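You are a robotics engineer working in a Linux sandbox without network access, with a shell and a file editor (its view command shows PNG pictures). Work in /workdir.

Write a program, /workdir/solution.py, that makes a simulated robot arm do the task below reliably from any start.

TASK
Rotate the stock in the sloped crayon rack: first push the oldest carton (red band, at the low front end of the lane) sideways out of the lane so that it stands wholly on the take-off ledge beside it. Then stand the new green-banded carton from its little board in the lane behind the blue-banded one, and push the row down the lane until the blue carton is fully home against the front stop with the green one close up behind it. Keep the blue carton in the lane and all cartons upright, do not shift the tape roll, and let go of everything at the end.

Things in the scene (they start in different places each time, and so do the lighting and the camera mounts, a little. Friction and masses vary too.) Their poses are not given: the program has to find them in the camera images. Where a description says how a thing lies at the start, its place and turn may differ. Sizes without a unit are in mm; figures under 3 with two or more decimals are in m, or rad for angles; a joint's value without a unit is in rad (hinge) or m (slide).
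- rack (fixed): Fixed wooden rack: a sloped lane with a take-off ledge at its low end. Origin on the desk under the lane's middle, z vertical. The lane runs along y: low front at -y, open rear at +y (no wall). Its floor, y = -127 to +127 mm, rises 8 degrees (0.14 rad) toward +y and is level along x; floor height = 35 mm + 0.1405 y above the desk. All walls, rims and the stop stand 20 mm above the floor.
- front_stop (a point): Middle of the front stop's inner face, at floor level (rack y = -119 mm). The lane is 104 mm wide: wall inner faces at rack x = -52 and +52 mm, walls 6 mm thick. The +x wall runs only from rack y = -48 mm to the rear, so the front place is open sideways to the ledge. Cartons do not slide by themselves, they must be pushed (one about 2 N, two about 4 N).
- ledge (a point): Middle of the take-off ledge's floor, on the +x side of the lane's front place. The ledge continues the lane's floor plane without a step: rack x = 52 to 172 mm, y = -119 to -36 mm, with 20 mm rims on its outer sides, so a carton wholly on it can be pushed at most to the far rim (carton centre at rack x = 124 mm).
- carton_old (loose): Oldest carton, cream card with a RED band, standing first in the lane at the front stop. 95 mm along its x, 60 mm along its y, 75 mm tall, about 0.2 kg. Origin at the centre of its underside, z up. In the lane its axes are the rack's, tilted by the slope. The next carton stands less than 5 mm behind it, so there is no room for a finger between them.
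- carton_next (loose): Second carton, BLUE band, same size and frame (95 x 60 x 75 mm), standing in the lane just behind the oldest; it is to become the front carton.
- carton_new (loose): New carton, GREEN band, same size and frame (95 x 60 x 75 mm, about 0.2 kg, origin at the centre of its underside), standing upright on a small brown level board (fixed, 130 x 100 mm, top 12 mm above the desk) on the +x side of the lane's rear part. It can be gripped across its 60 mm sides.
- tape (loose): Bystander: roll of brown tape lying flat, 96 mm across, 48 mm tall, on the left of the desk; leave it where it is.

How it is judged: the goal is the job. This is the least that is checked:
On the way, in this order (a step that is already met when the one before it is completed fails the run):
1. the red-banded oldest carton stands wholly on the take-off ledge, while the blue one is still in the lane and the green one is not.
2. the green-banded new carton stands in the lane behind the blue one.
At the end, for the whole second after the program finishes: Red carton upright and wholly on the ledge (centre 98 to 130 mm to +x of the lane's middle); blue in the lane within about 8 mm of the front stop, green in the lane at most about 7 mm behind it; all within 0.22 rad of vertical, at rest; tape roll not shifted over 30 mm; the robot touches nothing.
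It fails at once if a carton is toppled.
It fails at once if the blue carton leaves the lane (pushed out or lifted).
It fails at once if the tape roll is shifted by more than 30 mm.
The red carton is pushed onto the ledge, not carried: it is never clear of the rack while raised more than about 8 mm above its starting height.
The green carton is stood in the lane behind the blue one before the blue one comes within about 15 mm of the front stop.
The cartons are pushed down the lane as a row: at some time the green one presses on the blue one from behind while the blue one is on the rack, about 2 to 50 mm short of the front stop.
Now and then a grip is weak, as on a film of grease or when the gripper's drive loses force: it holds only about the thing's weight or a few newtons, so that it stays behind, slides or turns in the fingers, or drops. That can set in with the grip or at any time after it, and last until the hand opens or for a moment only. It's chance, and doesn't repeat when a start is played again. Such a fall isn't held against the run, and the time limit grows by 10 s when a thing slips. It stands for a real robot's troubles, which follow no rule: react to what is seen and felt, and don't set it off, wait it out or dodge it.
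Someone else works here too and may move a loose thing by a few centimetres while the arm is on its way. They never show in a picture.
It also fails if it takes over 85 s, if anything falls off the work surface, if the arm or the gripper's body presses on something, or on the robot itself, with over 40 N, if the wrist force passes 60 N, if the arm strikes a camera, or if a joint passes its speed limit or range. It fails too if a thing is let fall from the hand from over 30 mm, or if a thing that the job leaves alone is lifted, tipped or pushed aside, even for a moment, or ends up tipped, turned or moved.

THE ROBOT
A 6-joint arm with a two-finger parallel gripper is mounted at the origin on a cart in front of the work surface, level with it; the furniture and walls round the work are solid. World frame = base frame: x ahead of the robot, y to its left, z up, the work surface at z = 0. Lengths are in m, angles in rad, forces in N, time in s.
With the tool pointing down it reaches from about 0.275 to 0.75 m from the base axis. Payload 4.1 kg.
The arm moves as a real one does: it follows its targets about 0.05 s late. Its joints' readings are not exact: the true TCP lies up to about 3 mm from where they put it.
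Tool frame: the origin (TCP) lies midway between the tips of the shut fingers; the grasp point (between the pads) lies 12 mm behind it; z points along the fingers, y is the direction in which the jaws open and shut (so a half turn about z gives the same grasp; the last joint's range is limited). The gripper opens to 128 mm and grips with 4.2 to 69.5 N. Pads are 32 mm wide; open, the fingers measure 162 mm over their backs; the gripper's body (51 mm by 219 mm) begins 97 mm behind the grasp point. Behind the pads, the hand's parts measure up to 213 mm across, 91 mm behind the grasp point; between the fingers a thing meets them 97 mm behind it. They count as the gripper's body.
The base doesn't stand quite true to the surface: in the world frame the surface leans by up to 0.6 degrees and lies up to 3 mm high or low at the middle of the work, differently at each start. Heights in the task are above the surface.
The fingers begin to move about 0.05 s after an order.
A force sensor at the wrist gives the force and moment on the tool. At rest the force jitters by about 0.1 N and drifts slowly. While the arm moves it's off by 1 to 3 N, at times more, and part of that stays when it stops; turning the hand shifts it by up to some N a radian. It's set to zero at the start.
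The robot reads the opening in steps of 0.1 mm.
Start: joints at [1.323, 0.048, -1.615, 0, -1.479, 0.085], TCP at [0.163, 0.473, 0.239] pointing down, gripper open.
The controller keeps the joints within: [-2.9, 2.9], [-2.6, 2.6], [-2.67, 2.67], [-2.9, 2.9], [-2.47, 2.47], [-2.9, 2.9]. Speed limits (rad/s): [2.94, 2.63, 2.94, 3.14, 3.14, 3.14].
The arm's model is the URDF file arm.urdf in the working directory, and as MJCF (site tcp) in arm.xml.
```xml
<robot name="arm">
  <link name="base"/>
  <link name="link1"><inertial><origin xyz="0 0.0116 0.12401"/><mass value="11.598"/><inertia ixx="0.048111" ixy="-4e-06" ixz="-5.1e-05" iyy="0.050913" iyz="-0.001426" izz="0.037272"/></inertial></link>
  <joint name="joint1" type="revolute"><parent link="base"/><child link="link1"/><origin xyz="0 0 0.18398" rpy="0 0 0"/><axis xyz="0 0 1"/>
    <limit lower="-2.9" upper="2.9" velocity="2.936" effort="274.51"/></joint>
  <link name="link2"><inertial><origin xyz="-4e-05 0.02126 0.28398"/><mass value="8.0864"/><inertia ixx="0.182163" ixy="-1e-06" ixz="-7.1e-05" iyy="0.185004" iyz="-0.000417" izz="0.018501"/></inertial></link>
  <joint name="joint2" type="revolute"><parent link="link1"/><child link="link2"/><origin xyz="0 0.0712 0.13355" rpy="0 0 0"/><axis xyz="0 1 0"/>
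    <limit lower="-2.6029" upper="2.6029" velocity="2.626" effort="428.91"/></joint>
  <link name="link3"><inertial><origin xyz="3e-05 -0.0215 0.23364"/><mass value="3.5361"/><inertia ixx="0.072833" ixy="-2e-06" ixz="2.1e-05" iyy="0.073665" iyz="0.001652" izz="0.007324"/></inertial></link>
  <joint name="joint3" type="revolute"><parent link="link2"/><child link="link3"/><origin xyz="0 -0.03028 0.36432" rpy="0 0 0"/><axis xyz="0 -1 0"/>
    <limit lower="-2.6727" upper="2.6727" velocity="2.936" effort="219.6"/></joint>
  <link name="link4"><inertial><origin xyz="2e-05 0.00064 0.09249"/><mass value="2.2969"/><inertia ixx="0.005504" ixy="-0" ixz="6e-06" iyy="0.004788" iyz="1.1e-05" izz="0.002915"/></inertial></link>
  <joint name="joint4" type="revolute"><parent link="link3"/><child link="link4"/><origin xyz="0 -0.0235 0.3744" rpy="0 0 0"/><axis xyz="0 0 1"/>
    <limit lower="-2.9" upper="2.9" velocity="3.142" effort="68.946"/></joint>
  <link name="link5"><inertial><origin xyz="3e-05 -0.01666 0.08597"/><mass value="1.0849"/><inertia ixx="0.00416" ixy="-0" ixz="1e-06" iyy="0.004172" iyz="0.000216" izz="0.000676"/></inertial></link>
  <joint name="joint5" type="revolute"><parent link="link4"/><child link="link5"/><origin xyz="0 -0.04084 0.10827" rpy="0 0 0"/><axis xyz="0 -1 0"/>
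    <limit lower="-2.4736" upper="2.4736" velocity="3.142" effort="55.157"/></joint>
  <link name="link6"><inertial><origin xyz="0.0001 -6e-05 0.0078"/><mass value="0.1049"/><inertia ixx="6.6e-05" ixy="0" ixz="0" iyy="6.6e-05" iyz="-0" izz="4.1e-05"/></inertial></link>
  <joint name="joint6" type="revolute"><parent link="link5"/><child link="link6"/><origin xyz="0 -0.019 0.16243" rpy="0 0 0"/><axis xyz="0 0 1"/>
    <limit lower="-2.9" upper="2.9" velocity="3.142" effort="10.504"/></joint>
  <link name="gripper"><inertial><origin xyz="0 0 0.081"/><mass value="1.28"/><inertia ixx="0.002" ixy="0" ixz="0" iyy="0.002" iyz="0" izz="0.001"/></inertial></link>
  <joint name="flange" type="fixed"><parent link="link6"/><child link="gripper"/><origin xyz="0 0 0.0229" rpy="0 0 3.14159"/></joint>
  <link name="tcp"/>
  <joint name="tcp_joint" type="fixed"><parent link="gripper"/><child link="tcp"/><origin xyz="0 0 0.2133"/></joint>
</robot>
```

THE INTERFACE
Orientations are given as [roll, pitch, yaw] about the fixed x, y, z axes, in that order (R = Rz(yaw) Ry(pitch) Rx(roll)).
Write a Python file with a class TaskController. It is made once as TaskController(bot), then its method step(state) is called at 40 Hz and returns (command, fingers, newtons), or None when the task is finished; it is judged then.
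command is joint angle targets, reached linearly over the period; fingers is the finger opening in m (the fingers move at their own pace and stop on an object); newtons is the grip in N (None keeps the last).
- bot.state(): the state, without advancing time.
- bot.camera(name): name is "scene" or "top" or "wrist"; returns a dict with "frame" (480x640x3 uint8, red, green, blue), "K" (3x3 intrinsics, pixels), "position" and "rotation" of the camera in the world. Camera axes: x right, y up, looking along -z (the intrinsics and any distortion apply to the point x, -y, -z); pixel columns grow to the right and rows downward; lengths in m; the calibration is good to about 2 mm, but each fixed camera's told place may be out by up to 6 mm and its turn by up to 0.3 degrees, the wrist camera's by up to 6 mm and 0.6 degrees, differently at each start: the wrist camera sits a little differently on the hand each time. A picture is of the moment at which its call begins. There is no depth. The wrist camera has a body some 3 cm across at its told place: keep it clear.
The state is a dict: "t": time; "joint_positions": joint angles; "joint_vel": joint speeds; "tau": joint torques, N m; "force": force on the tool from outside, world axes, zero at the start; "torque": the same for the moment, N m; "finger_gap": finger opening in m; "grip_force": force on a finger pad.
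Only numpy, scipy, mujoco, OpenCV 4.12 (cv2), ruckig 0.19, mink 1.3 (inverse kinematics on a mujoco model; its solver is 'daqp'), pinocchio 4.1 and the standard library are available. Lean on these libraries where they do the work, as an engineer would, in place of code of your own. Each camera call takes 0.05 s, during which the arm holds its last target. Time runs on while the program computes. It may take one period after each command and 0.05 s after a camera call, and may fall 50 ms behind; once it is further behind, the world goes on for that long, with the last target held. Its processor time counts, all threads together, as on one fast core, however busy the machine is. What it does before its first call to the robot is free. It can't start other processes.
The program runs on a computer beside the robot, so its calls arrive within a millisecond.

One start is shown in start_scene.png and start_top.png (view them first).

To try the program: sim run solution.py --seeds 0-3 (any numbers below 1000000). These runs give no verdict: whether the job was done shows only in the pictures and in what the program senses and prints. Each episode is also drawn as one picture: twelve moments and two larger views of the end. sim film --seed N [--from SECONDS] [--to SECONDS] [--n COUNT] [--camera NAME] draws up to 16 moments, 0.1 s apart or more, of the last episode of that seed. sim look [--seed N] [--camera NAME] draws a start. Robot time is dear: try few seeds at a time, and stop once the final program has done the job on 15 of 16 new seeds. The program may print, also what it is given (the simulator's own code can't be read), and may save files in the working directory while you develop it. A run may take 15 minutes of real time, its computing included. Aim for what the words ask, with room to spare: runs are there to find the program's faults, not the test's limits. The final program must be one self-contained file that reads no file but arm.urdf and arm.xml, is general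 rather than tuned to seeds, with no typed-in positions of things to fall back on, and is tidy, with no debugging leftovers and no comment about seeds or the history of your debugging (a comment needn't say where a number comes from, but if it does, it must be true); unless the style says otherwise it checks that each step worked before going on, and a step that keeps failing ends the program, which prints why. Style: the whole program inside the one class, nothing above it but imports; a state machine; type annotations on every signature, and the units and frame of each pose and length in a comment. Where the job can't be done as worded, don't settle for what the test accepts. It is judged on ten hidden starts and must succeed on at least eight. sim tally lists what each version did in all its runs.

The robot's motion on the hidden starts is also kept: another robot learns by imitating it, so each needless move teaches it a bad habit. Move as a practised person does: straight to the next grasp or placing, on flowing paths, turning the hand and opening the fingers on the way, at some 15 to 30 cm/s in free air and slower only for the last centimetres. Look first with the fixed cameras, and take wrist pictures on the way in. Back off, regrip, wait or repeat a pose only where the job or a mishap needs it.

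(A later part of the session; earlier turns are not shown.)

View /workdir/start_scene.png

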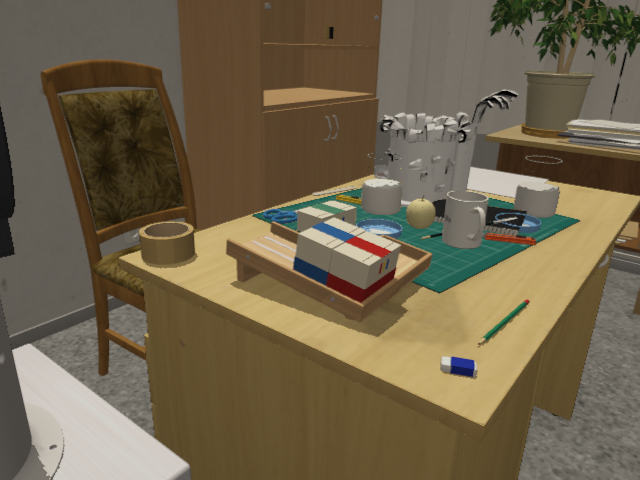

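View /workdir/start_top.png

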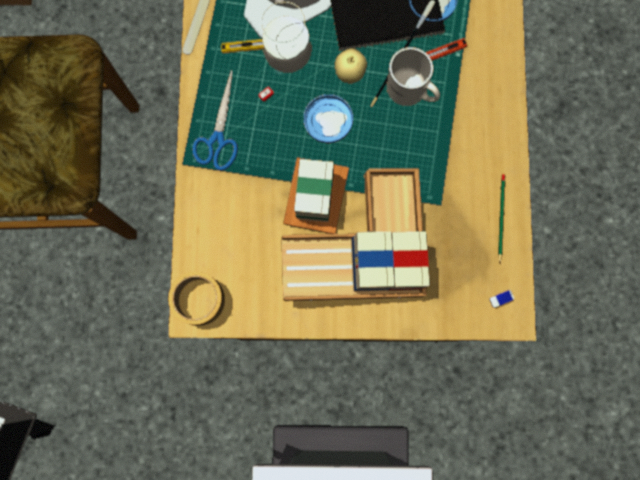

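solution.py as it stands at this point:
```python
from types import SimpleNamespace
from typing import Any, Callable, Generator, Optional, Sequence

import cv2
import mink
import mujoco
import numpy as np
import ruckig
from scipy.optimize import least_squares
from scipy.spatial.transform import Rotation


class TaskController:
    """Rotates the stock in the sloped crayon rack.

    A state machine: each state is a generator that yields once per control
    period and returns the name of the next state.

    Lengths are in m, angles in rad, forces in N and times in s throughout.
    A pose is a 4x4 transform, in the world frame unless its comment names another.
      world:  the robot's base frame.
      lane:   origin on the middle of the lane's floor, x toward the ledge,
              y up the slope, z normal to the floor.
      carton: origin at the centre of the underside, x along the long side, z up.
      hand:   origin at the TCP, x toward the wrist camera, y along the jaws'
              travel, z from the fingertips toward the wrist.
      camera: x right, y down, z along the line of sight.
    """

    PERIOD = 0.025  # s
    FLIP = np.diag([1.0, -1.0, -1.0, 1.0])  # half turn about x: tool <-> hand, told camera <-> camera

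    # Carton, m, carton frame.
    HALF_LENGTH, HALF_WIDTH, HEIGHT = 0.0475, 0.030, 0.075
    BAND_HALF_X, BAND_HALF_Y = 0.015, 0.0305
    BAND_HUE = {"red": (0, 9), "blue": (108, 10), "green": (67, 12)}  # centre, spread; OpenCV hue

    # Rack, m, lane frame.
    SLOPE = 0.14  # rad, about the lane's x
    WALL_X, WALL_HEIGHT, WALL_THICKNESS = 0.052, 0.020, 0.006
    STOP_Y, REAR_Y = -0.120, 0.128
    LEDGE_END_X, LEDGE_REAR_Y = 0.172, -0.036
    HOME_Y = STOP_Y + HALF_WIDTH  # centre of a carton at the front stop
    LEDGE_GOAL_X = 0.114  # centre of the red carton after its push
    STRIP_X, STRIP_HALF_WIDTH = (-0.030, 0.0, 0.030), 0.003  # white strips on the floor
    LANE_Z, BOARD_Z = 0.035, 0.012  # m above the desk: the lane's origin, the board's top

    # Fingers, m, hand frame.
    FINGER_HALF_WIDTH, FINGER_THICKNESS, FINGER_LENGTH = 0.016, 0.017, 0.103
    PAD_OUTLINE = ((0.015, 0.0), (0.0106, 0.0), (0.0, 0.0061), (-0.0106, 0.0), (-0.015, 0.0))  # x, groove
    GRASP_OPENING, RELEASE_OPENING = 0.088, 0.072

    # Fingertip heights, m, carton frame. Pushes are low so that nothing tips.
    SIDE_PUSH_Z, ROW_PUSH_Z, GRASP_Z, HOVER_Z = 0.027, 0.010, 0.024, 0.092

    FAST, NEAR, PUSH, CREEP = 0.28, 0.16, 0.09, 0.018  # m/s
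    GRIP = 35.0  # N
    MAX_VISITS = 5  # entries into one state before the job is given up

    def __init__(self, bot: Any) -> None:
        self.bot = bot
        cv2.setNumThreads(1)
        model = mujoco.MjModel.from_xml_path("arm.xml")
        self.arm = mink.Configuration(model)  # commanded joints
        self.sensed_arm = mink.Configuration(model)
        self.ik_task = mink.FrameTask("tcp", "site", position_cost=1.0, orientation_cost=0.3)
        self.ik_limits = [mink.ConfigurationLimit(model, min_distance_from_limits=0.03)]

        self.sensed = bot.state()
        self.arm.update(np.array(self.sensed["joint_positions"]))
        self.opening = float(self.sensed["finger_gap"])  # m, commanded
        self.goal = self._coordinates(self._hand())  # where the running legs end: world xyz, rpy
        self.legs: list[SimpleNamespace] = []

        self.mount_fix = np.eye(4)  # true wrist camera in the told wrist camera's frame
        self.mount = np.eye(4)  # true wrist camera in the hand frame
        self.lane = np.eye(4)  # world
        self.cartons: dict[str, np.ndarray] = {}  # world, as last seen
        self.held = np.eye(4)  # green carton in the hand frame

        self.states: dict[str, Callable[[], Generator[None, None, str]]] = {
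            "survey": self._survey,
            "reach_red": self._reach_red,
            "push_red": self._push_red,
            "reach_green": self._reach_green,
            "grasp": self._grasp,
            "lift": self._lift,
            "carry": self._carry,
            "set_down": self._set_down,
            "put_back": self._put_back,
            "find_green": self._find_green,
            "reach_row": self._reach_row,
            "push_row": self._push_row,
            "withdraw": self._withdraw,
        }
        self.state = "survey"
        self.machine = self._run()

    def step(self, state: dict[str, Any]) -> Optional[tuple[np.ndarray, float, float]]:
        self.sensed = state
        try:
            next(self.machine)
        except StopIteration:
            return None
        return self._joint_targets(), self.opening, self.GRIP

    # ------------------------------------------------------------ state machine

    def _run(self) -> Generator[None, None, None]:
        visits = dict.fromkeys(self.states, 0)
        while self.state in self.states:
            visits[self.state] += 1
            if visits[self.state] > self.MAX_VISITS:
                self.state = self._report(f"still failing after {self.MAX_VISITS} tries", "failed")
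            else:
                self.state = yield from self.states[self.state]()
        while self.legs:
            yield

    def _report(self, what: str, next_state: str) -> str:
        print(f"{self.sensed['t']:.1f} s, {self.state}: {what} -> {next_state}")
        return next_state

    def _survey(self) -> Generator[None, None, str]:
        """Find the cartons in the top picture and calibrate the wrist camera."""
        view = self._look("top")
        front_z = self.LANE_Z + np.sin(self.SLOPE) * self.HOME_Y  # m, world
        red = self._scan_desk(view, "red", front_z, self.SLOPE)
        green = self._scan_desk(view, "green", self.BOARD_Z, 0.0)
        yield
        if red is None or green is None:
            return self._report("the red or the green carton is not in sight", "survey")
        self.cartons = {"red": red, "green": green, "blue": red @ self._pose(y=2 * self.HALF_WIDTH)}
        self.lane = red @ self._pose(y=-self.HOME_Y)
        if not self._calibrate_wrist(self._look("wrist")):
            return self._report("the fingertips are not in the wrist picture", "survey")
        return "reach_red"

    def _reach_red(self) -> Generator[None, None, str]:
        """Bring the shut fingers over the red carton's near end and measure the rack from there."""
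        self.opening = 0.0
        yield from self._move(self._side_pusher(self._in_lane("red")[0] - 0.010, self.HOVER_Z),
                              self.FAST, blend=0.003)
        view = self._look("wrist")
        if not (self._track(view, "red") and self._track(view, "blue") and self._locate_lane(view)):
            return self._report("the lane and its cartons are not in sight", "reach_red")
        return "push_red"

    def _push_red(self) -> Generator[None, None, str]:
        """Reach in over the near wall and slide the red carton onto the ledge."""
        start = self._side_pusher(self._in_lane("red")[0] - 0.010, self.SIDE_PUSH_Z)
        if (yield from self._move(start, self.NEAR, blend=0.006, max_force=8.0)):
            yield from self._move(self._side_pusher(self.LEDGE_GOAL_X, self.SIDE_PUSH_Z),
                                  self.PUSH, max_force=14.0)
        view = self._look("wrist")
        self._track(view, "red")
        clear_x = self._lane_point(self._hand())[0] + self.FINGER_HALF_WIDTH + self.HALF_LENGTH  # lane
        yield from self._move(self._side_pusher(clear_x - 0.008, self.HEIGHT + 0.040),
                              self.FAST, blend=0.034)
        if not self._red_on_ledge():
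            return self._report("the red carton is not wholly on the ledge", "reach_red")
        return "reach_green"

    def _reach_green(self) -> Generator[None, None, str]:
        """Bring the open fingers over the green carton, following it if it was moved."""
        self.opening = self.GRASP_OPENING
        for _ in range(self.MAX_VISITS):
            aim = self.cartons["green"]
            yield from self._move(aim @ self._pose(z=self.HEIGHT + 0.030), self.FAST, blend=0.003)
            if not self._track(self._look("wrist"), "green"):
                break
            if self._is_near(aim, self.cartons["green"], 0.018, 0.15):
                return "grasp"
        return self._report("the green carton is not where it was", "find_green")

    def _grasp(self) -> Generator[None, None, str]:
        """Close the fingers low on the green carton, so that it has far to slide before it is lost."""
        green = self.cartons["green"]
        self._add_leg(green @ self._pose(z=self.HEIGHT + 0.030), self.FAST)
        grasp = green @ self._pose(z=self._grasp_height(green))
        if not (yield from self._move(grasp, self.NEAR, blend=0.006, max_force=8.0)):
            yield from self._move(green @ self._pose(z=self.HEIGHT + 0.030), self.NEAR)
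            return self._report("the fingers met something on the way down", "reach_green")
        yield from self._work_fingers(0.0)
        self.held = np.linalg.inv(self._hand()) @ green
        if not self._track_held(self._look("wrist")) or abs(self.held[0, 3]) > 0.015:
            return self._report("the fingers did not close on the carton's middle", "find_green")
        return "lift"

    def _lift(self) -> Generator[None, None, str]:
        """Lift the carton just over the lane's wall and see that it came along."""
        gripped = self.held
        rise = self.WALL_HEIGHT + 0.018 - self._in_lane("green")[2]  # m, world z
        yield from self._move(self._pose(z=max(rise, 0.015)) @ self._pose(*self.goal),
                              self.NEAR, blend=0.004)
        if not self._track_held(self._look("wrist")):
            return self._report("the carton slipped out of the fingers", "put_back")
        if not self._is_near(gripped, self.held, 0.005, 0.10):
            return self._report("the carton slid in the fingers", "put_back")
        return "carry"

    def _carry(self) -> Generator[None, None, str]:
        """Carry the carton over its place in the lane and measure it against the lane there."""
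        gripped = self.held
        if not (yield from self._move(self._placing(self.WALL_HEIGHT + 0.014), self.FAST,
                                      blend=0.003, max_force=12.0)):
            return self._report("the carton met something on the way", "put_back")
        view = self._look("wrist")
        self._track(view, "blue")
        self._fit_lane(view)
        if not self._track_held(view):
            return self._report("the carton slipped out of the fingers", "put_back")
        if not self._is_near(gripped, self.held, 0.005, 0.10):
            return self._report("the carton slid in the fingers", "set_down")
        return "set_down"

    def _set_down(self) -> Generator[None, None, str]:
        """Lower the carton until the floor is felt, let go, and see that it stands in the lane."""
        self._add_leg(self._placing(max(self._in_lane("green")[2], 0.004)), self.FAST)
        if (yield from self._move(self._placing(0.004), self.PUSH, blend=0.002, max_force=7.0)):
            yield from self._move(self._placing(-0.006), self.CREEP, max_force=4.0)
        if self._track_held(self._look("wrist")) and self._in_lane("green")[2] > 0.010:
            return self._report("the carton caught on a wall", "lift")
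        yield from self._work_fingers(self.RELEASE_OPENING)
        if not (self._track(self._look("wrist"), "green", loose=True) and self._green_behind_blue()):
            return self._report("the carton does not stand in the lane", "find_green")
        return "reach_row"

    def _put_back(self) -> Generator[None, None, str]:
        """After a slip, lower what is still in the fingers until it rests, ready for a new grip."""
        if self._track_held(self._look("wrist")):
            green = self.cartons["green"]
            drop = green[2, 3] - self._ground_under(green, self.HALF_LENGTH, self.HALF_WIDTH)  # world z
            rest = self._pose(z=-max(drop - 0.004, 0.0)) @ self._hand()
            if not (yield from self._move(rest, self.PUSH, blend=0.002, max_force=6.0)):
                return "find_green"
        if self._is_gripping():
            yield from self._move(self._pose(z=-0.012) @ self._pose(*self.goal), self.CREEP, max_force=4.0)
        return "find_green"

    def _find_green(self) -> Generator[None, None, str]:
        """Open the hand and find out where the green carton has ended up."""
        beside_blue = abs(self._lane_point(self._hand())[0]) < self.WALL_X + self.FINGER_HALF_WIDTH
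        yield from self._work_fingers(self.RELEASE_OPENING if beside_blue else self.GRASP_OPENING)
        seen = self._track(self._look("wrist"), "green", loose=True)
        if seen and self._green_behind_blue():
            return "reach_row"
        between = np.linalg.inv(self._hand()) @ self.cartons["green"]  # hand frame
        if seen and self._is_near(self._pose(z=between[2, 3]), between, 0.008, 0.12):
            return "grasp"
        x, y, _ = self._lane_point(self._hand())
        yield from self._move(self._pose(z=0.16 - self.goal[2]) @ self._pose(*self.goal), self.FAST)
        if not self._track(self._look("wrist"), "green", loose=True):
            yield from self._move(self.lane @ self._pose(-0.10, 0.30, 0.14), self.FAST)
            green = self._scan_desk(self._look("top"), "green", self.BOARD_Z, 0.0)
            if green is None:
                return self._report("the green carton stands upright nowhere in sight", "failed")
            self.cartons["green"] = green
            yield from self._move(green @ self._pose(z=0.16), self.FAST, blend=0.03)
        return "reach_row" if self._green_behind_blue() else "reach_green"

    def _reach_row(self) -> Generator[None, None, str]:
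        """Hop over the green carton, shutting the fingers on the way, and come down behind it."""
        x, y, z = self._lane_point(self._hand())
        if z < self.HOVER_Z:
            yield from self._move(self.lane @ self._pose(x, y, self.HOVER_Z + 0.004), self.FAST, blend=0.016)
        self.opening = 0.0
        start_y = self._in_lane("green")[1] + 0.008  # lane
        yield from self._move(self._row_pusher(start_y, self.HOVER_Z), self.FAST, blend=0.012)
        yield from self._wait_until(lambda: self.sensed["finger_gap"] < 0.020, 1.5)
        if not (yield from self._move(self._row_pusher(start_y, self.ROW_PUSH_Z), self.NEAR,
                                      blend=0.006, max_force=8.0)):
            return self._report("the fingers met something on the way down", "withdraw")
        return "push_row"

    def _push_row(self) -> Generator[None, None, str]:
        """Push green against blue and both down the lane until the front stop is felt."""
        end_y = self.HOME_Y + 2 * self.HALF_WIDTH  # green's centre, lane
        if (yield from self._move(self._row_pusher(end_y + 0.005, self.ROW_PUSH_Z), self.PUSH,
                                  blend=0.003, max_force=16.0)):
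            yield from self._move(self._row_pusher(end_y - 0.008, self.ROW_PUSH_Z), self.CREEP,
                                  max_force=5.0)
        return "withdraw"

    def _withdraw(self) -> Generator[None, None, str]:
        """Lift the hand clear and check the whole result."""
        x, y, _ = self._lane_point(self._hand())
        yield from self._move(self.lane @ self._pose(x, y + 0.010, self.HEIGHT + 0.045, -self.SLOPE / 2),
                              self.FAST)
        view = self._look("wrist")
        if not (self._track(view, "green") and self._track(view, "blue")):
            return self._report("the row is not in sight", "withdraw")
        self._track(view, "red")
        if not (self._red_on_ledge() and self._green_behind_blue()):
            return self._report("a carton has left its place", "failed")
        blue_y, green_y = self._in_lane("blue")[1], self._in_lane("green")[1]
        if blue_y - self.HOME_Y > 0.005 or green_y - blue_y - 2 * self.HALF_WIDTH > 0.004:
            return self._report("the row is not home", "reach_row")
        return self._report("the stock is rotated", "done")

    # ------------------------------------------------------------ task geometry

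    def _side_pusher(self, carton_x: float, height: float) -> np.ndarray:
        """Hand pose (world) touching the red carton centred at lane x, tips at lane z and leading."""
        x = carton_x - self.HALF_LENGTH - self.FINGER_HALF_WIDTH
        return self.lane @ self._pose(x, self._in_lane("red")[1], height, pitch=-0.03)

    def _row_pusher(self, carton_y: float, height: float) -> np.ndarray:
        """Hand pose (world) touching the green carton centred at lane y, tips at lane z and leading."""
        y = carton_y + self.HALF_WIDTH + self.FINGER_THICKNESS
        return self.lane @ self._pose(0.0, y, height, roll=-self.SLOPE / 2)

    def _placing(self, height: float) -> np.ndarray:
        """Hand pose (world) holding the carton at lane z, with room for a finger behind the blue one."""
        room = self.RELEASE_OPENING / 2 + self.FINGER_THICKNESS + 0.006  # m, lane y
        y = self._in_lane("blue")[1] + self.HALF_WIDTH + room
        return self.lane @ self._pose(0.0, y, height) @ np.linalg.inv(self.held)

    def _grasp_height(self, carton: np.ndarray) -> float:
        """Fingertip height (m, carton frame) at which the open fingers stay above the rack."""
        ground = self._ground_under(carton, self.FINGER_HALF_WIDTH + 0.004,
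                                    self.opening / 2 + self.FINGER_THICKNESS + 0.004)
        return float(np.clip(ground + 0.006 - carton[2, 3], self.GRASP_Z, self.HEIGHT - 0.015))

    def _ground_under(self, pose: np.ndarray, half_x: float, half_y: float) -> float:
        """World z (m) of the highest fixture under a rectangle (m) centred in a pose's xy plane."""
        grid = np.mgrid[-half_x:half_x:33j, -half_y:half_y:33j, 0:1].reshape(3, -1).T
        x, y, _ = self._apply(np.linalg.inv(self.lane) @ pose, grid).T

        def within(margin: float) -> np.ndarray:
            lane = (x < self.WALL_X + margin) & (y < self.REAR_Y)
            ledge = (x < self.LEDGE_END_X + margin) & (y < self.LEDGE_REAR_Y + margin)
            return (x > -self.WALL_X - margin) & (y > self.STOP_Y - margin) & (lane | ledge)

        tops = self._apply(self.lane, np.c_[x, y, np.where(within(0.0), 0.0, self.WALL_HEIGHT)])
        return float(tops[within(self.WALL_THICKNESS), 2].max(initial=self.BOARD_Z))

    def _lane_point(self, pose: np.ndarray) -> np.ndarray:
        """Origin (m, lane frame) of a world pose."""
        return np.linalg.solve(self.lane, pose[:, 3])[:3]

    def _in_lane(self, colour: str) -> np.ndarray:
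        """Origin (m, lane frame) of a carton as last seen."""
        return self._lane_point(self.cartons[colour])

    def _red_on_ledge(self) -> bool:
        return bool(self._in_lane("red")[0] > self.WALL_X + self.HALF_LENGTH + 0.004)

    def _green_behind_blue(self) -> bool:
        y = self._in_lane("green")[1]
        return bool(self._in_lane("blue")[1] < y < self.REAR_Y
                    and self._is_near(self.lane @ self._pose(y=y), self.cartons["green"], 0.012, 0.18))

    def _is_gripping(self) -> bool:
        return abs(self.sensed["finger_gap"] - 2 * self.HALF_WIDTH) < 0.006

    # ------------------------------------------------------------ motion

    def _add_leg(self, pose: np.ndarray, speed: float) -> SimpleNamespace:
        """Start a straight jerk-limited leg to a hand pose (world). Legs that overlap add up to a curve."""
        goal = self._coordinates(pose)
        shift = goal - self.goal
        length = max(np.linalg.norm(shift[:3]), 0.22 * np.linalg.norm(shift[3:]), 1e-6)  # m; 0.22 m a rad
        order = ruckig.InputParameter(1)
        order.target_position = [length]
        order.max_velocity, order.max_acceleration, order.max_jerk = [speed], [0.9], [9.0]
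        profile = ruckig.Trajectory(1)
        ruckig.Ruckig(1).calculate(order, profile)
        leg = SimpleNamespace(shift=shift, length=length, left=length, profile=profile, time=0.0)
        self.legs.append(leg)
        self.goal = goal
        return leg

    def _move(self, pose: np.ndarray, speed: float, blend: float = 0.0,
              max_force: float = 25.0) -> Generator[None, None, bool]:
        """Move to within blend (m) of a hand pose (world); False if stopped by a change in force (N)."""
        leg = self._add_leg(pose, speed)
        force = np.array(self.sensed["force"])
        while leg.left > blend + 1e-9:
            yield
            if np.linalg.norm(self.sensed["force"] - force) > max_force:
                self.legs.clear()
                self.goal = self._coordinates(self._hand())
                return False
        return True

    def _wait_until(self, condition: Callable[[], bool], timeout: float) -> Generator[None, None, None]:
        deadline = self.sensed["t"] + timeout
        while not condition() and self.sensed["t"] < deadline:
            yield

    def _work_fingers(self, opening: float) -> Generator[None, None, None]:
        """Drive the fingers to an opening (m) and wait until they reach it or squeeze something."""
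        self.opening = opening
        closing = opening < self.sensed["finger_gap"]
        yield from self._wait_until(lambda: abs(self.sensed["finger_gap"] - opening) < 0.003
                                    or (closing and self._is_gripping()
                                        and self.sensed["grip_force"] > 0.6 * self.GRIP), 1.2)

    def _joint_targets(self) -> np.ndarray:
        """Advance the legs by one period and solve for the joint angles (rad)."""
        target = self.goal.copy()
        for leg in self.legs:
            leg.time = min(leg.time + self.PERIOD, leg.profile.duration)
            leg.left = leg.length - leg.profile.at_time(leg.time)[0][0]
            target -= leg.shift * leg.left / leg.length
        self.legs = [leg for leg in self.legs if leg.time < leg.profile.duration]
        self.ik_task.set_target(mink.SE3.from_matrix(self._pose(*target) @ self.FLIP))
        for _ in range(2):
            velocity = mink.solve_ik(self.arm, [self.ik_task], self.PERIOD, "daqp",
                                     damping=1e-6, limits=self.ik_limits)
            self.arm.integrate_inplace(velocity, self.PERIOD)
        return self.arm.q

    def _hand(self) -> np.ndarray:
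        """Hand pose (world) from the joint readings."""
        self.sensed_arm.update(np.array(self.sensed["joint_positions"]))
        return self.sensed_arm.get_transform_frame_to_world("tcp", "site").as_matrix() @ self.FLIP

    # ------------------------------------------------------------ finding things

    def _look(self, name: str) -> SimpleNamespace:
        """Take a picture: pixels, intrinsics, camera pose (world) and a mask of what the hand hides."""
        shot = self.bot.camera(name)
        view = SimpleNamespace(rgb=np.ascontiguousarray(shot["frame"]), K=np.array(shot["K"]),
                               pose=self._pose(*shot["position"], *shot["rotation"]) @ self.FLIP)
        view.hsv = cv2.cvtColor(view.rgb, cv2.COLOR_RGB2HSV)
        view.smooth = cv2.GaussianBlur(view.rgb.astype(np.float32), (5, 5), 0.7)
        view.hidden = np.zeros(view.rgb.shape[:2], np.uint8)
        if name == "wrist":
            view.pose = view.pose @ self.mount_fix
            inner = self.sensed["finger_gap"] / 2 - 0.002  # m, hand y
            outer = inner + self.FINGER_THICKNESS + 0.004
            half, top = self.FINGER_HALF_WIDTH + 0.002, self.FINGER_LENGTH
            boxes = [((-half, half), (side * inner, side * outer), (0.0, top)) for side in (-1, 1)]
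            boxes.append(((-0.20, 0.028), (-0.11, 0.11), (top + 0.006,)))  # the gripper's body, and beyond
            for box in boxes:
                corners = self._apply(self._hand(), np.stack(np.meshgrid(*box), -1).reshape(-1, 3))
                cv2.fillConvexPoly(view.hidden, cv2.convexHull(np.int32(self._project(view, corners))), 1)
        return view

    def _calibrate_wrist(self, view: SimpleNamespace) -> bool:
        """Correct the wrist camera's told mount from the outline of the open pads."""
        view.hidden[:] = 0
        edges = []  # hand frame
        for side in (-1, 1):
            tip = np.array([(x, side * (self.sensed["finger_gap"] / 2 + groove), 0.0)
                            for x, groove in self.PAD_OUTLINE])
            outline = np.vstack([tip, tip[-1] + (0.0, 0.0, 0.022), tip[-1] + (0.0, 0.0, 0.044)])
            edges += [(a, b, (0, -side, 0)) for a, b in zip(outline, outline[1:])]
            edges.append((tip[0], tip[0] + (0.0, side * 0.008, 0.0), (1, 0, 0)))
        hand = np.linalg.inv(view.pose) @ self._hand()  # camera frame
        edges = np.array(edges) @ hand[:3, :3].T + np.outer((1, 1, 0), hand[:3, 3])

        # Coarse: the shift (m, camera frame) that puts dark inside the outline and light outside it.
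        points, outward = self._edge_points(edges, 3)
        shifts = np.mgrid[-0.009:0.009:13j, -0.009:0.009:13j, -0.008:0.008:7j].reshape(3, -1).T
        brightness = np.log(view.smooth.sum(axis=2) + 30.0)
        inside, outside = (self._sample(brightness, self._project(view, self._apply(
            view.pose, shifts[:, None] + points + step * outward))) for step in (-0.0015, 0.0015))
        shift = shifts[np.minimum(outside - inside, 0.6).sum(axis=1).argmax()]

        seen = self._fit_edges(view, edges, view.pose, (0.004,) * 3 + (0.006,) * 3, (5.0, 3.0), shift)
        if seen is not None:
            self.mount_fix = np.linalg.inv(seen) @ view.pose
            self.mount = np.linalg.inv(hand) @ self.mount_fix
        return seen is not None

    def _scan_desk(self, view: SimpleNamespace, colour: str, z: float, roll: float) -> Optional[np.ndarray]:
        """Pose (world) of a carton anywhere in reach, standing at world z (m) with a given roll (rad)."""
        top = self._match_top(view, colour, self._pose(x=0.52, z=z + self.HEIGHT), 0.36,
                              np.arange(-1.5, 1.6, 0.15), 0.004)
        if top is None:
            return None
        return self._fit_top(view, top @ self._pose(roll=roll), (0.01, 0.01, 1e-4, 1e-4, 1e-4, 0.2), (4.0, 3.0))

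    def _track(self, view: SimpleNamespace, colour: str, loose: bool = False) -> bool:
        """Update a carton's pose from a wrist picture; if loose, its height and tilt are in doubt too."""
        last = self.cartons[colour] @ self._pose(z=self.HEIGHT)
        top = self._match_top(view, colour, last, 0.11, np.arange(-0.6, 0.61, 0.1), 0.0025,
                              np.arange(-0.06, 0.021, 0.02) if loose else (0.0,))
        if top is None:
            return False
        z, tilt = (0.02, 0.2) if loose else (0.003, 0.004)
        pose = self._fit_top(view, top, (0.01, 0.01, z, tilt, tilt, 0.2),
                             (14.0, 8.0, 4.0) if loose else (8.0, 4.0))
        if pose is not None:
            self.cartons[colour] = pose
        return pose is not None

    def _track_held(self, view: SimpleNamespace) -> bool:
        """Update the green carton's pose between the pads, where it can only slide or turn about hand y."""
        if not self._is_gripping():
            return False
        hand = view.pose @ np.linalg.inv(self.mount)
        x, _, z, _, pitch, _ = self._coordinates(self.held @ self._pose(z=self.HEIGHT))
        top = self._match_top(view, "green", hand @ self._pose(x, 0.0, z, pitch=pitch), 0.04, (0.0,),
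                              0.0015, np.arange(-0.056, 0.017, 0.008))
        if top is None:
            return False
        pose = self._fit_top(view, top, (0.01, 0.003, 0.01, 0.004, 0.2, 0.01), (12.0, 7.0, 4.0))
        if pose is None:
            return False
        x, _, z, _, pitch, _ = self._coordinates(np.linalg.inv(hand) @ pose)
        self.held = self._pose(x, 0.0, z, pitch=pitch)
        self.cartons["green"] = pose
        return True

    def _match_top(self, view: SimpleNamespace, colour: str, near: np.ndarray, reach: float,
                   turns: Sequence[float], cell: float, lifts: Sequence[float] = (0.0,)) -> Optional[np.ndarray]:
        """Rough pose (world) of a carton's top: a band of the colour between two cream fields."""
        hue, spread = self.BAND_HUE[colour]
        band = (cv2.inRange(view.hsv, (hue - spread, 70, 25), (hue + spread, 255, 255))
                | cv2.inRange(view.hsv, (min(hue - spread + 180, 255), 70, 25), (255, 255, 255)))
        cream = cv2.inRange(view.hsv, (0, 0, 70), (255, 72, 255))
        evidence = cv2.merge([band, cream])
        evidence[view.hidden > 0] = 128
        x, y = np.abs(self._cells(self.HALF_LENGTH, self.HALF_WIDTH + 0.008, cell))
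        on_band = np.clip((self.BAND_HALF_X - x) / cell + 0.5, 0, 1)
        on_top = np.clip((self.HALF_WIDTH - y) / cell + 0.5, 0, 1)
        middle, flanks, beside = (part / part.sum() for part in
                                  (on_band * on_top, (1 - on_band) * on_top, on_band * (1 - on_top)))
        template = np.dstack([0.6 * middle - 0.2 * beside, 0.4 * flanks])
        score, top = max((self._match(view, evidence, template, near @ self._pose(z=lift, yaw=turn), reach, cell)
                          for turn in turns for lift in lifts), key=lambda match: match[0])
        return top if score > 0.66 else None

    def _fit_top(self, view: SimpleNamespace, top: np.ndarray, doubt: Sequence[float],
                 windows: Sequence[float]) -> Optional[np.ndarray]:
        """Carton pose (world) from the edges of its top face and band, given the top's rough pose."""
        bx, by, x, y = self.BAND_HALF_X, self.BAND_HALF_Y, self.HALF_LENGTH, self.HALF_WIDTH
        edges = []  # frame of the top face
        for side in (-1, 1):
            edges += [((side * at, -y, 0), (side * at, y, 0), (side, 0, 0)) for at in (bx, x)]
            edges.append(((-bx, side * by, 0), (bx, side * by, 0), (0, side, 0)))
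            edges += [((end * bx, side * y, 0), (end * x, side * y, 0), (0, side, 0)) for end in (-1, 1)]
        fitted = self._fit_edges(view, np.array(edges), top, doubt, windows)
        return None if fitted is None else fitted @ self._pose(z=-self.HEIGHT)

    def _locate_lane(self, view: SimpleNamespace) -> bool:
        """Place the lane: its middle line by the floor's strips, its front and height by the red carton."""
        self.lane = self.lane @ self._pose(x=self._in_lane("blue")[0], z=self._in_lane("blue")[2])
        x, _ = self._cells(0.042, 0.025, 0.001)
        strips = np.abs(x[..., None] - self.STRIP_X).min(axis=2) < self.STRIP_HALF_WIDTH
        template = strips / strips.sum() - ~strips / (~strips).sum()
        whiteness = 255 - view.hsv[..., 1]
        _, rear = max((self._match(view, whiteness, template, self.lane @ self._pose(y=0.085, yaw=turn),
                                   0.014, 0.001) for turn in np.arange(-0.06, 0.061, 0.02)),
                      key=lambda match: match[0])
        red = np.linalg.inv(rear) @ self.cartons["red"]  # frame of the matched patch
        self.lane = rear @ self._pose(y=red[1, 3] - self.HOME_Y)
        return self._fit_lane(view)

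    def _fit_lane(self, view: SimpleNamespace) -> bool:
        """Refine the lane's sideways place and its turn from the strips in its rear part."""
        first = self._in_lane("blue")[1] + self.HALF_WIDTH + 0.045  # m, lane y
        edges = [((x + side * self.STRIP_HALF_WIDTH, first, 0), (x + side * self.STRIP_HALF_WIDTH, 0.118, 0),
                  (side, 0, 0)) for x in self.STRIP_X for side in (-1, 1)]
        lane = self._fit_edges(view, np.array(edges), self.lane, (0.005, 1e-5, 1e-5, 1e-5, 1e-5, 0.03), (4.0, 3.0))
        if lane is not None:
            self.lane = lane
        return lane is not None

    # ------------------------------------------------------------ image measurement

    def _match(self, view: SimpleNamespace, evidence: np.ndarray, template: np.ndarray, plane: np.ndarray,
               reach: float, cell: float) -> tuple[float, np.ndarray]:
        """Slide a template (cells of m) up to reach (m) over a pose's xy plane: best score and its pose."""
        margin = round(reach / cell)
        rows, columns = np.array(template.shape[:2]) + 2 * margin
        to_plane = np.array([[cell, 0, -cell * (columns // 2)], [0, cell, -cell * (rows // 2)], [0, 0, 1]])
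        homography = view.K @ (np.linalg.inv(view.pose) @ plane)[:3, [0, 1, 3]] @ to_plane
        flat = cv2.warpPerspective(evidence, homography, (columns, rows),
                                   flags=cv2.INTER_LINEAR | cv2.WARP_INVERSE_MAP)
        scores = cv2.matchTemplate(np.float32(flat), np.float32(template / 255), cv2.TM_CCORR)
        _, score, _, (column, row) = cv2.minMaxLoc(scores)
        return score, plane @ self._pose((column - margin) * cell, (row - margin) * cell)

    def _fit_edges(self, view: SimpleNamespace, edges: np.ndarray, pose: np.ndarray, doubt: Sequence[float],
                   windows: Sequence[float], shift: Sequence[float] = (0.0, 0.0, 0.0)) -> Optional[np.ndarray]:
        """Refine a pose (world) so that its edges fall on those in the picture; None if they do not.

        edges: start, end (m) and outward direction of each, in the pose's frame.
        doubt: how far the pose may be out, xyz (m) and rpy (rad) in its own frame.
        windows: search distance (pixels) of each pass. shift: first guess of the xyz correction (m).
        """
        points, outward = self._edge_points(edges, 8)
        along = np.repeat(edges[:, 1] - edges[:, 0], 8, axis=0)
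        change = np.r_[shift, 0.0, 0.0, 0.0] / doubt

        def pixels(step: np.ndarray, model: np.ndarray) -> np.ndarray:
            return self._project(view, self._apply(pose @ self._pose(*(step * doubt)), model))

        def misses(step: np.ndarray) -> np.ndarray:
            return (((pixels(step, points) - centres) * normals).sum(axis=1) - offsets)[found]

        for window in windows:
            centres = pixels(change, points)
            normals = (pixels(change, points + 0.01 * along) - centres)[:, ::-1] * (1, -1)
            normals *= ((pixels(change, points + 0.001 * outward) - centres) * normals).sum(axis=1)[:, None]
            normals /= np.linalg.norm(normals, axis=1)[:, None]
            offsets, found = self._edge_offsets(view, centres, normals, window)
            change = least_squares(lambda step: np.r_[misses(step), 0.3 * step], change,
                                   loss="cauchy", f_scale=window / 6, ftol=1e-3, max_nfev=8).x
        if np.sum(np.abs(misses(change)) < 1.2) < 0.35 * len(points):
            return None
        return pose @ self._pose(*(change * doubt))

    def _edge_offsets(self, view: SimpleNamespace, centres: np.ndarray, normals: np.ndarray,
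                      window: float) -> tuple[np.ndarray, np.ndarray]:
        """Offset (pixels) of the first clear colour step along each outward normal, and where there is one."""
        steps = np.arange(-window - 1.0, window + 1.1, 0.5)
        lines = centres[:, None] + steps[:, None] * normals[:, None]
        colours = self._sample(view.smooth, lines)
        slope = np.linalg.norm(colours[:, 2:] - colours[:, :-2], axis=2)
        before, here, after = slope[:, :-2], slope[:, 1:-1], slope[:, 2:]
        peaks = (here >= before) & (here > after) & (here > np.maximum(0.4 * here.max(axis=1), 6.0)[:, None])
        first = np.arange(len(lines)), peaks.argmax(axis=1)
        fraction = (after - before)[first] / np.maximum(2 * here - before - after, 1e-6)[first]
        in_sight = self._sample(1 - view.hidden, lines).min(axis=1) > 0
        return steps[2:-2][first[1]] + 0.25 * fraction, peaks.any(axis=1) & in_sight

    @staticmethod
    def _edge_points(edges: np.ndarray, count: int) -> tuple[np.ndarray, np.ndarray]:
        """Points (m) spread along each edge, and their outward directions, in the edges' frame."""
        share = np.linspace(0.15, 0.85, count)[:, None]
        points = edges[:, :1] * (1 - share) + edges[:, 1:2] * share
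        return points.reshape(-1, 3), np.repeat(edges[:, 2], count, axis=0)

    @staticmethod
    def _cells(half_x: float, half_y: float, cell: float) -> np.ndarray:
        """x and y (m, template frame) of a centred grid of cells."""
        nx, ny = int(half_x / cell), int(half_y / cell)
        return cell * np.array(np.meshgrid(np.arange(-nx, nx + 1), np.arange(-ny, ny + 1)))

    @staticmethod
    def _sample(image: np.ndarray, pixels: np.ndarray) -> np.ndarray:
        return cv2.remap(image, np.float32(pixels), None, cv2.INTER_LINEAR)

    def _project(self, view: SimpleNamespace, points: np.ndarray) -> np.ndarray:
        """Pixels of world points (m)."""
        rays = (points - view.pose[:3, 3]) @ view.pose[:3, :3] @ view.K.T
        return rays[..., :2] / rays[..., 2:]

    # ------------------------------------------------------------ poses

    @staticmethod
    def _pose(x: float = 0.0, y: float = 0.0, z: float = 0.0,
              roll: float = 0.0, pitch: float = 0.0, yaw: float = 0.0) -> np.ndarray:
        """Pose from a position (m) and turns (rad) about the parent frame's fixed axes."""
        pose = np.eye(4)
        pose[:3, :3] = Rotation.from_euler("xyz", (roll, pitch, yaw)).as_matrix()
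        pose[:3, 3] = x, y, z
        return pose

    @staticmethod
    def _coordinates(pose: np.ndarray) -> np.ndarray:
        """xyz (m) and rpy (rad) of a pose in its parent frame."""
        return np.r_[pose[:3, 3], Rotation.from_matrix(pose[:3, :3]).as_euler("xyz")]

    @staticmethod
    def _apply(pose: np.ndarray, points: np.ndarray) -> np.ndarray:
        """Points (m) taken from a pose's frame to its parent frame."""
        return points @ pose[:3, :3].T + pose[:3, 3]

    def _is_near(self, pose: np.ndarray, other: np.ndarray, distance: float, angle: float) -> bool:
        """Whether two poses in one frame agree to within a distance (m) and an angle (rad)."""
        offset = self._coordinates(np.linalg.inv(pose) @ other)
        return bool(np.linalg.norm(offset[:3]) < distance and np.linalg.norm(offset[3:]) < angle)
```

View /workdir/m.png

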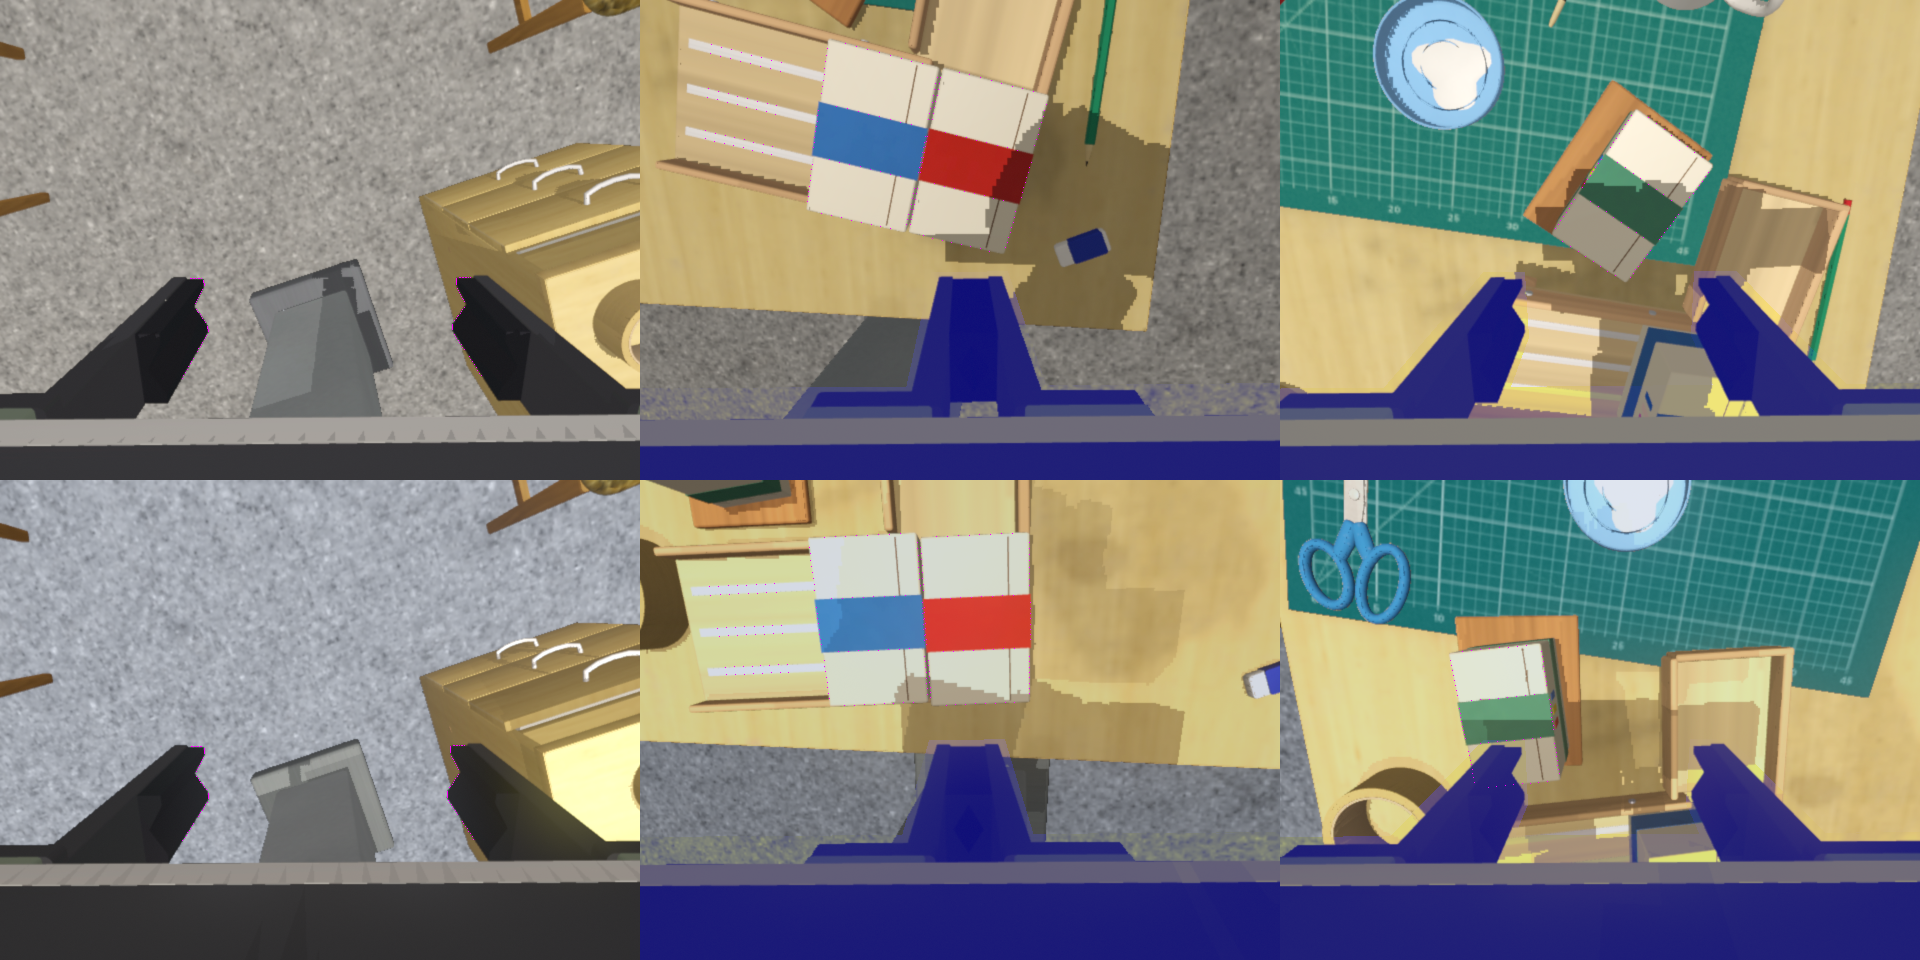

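```bash
cd /workdir; python3 - <<'E'
s=open('solution.py').read()
def R(a,b):
    global s
    assert s.count(a)==1,a
    s=s.replace(a,b)
R("        self.mount = np.eye(4)  # true wrist camera in the hand frame\n","")
R("            self.mount = np.linalg.inv(hand) @ self.mount_fix\n","")
R("hand = view.pose @ np.linalg.inv(self.mount)","hand = self._hand()")
R("        shot = self.bot.camera(name)\n","        self.sensed = self.bot.state()\n        shot = self.bot.camera(name)\n")
R("""        return self._fit_top(view, top @ self._pose(roll=roll), (0.01, 0.01, 1e-4, 1e-4, 1e-4, 0.2), (4.0, 3.0))
""","""        pose = self._fit_top(view, top @ self._pose(roll=roll), (0.01, 0.01, 1e-4, 1e-4, 1e-4, 0.2), (4.0, 3.0))
        if pose is None:
            return None
        x, y, _, _, _, yaw = self._coordinates(pose)
        return self._pose(x, y, z, roll, 0.0, yaw)
""")
R("last, 0.11, np.arange(-0.6, 0.61, 0.1), 0.0025,","last, 0.09, np.arange(-0.45, 0.46, 0.15), 0.003,")
R("(0.003, 0.004)\n","(0.003, 0.001)\n")
R("(14.0, 8.0, 4.0) if loose else (8.0, 4.0)","(14.0, 8.0, 4.0) if loose else (10.0, 4.0)")
R("""        view = self._look("wrist")
        self._track(view, "red")
        clear_x = self._lane_point(self._hand())[0] + self.FINGER_HALF_WIDTH + self.HALF_LENGTH  # lane
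        yield from self._move(self._side_pusher(clear_x - 0.008, self.HEIGHT + 0.040),
                              self.FAST, blend=0.034)
        if not self._red_on_ledge():""","""        pushed_x = self._lane_point(self._hand())[0] + self.FINGER_HALF_WIDTH + self.HALF_LENGTH  # m, lane
        self.cartons["red"] = self.lane @ self._pose(pushed_x, self._in_lane("red")[1])
        seen = self._track(self._look("wrist"), "red")
        yield from self._move(self._side_pusher(pushed_x - 0.008, self.HEIGHT + 0.040),
                              self.FAST, blend=0.034)
        if not (seen and self._red_on_ledge()):""")
open('solution.py','w').write(s)
E
cat > hooks.py <<'E'

import pickle, time
np.set_printoptions(suppress=True,precision=1,linewidth=170)
Base=TaskController
class TaskController(Base):
    def __init__(s,bot):
        s.L=[];s.V=[];s.T=[];super().__init__(bot)
    def P(s,*a): s.T.append(f"{s.sensed['t']:.2f} {s.state} "+' '.join(map(str,a)))
    def _look(s,n):
        v=super()._look(n); v.pts=[]; s.V.append(dict(rgb=v.rgb,K=v.K,pose=v.pose,hidden=v.hidden,pts=v.pts,state=s.state,sensed=s.sensed,name=n,lane=s.lane,cartons=dict(s.cartons),held=s.held)); return v
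    def _fit_edges(s,v,e,*a):
        r=super()._fit_edges(v,e,*a)
        if r is not None: v.pts.append(s._project(v,s._apply(r,s._edge_points(e,8)[0])))
        return r
    def _match(s,*a):
        r=super()._match(*a); s.sc=max(getattr(s,'sc',0),r[0]); return r
    def LC(s,p): return s._coordinates(np.linalg.inv(s.lane)@p)*1e3
    def _track(s,v,c,*a,**k):
        s.sc=0;r=super()._track(v,c,*a,**k); s.P(c,r,round(s.sc,2),s.LC(s.cartons[c])); return r
    def _track_held(s,v):
        s.sc=0;r=super()._track_held(v); s.P('held',r,round(s.sc,2),s._coordinates(s.held)[[0,2,4]]*1e3,s.LC(s.cartons['green'])); return r
    def _fit_lane(s,v):
        r=super()._fit_lane(v); s.P('lane',r,s._coordinates(s.lane)*1e3); return r
    def _calibrate_wrist(s,v):
        r=super()._calibrate_wrist(v); s.P('fix',r,s._coordinates(s.mount_fix)*1e3,'green',s.LC(s.cartons['green'])); return r
    def step(s,st):
        r=super().step(st)
        s.L.append((s.state,st,s.LC(s._hand()),s._hand()[:3,3]))
        if r is None:
            i=int(s.V[0]['pose'][0,3]*1e5)
            print('log',i)
            if VERB: print('\n'.join(s.T))
            pickle.dump((s.L,s.V,s.T),open(f'd/r{i}.pkl','wb'))
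        return r
E
cat > dev.sh <<'E'
(cat solution.py; echo "VERB=${2:-1}"; cat hooks.py $3) > dev.py; sim run dev.py --seeds $1
E
cat > show.py <<'E'
import pickle,sys,cv2,numpy as np
np.set_printoptions(suppress=True,precision=1,linewidth=170)
L,V,T=pickle.load(open(f'd/r{sys.argv[1]}.pkl','rb'))
I=[]
for v in V:
    im=v['rgb'][...,::-1].copy()
    for P in v['pts']:
        for p in P: cv2.circle(im,tuple(np.round(p).astype(int)),1,(255,0,255),-1)
    cv2.putText(im,f"{v['sensed']['t']:.1f} {v['state']}",(5,470),0,.9,(0,255,255),2);I.append(cv2.resize(im,(480,360),interpolation=cv2.INTER_AREA))
I=I[:20]
while len(I)%4:I.append(I[0]*0)
cv2.imwrite('m.png',np.vstack([np.hstack(I[k:k+4]) for k in range(0,len(I),4)]))
if len(sys.argv)>2:
    a,b,n=map(float,sys.argv[2:5])
    for s,st,h,w in [l for l in L if a<=l[1]['t']<=b][::int(n)]: print(f"{st['t']:.2f}",s,h[:3],'F',st['force'],f"{st['finger_gap']*1e3:.1f} {st['grip_force']:.1f}")
else: print('\n'.join(T))
E
sh dev.sh 0
```

```text
seed 0: ran (15.35 s, 0.12 s of it while the program computed)
  peaks (forces smoothed over 0.04 s; joint_speed as a share of its limit): {'wrist_N': 10.7, 'joint_speed': 0.36}
  printed:
    7.7 s, grasp: the fingers did not close on the carton's middle -> find_green
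    8.9 s, grasp: the fingers did not close on the carton's middle -> find_green
    10.2 s, grasp: the fingers did not close on the carton's middle -> find_green
    11.3 s, grasp: the fingers did not close on the carton's middle -> find_green
    13.7 s, grasp: the fingers did not close on the carton's middle -> find_green
    14.0 s, grasp: still failing after 5 tries -> failed
    log 32457
    0.20 survey fix True [-3.4 -3.5  2.3  7.9  8.   5.6] green [ 147.2   39.4  -28.8 -130.9  -49.7 -361. ]
    3.20 reach_red red True 0.94 [ -3.4 -88.4  -0.   -0.1   0.4   3.9]
    3.20 reach_red blue True 0.92 [ -4.1 -26.4   0.2   0.1  -0.3   3.8]
    3.20 reach_red lane True [ 544.5 -113.5   35.4  140.    -0.5 -242.6]
    5.35 push_red red True 0.89 [115.8 -90.7   0.3   0.1  -0.1  -0.1]
    6.78 reach_green green True 0.89 [ 147.8   39.9  -28.1 -130.9  -49.9 -361.3]
    7.70 grasp held False 0.75 [  1.2 -21.6  -3.2] [ 147.8   39.9  -28.1 -130.9  -49.9 -361.3]
    8.00 find_green green True 0.77 [ 149.9   40.1  -27.  -122.4  -21.7 -372.6]
    8.93 grasp held False 0.75 [  2.7 -20.   -6.7] [ 149.9   40.1  -27.  -122.4  -21.7 -372.6]
    9.22 find_green green True 0.78 [ 151.2   38.   -26.9 -130.5  -24.4 -367.7]
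    10.15 grasp held False 0.75 [  2.2 -20.7  -5.1] [ 151.2   38.   -26.9 -130.5  -24.4 -367.7]
    10.45 find_green green True 0.78 [ 152.6   37.1  -26.7 -124.7  -25.6 -363.4]
    11.28 grasp held False 0.81 [ -1.1 -44.7   2.6] [ 152.6   37.1  -26.7 -124.7  -25.6 -363.4]
    11.57 find_green green True 0.8 [ 137.8   44.6  -69.4 -128.5  -35.2 -365.2]
    12.43 find_green green True 0.88 [ 155.6   36.5  -27.6 -121.1  -60.2 -361.2]
    12.90 reach_green green True 0.89 [ 155.4   36.5  -27.4 -121.1  -59.7 -361.3]
    13.70 grasp held False 0.79 [  1.2 -40.9  -3.5] [ 155.4   36.5  -27.4 -121.1  -59.7 -361.3]
    14.00 find_green green True 0.84 [ 157.8   37.8  -27.1 -126.3  -32.7 -335.3]
seed 0 drawn, picture: /workdir/pics/film_5_0.png
1 run
```

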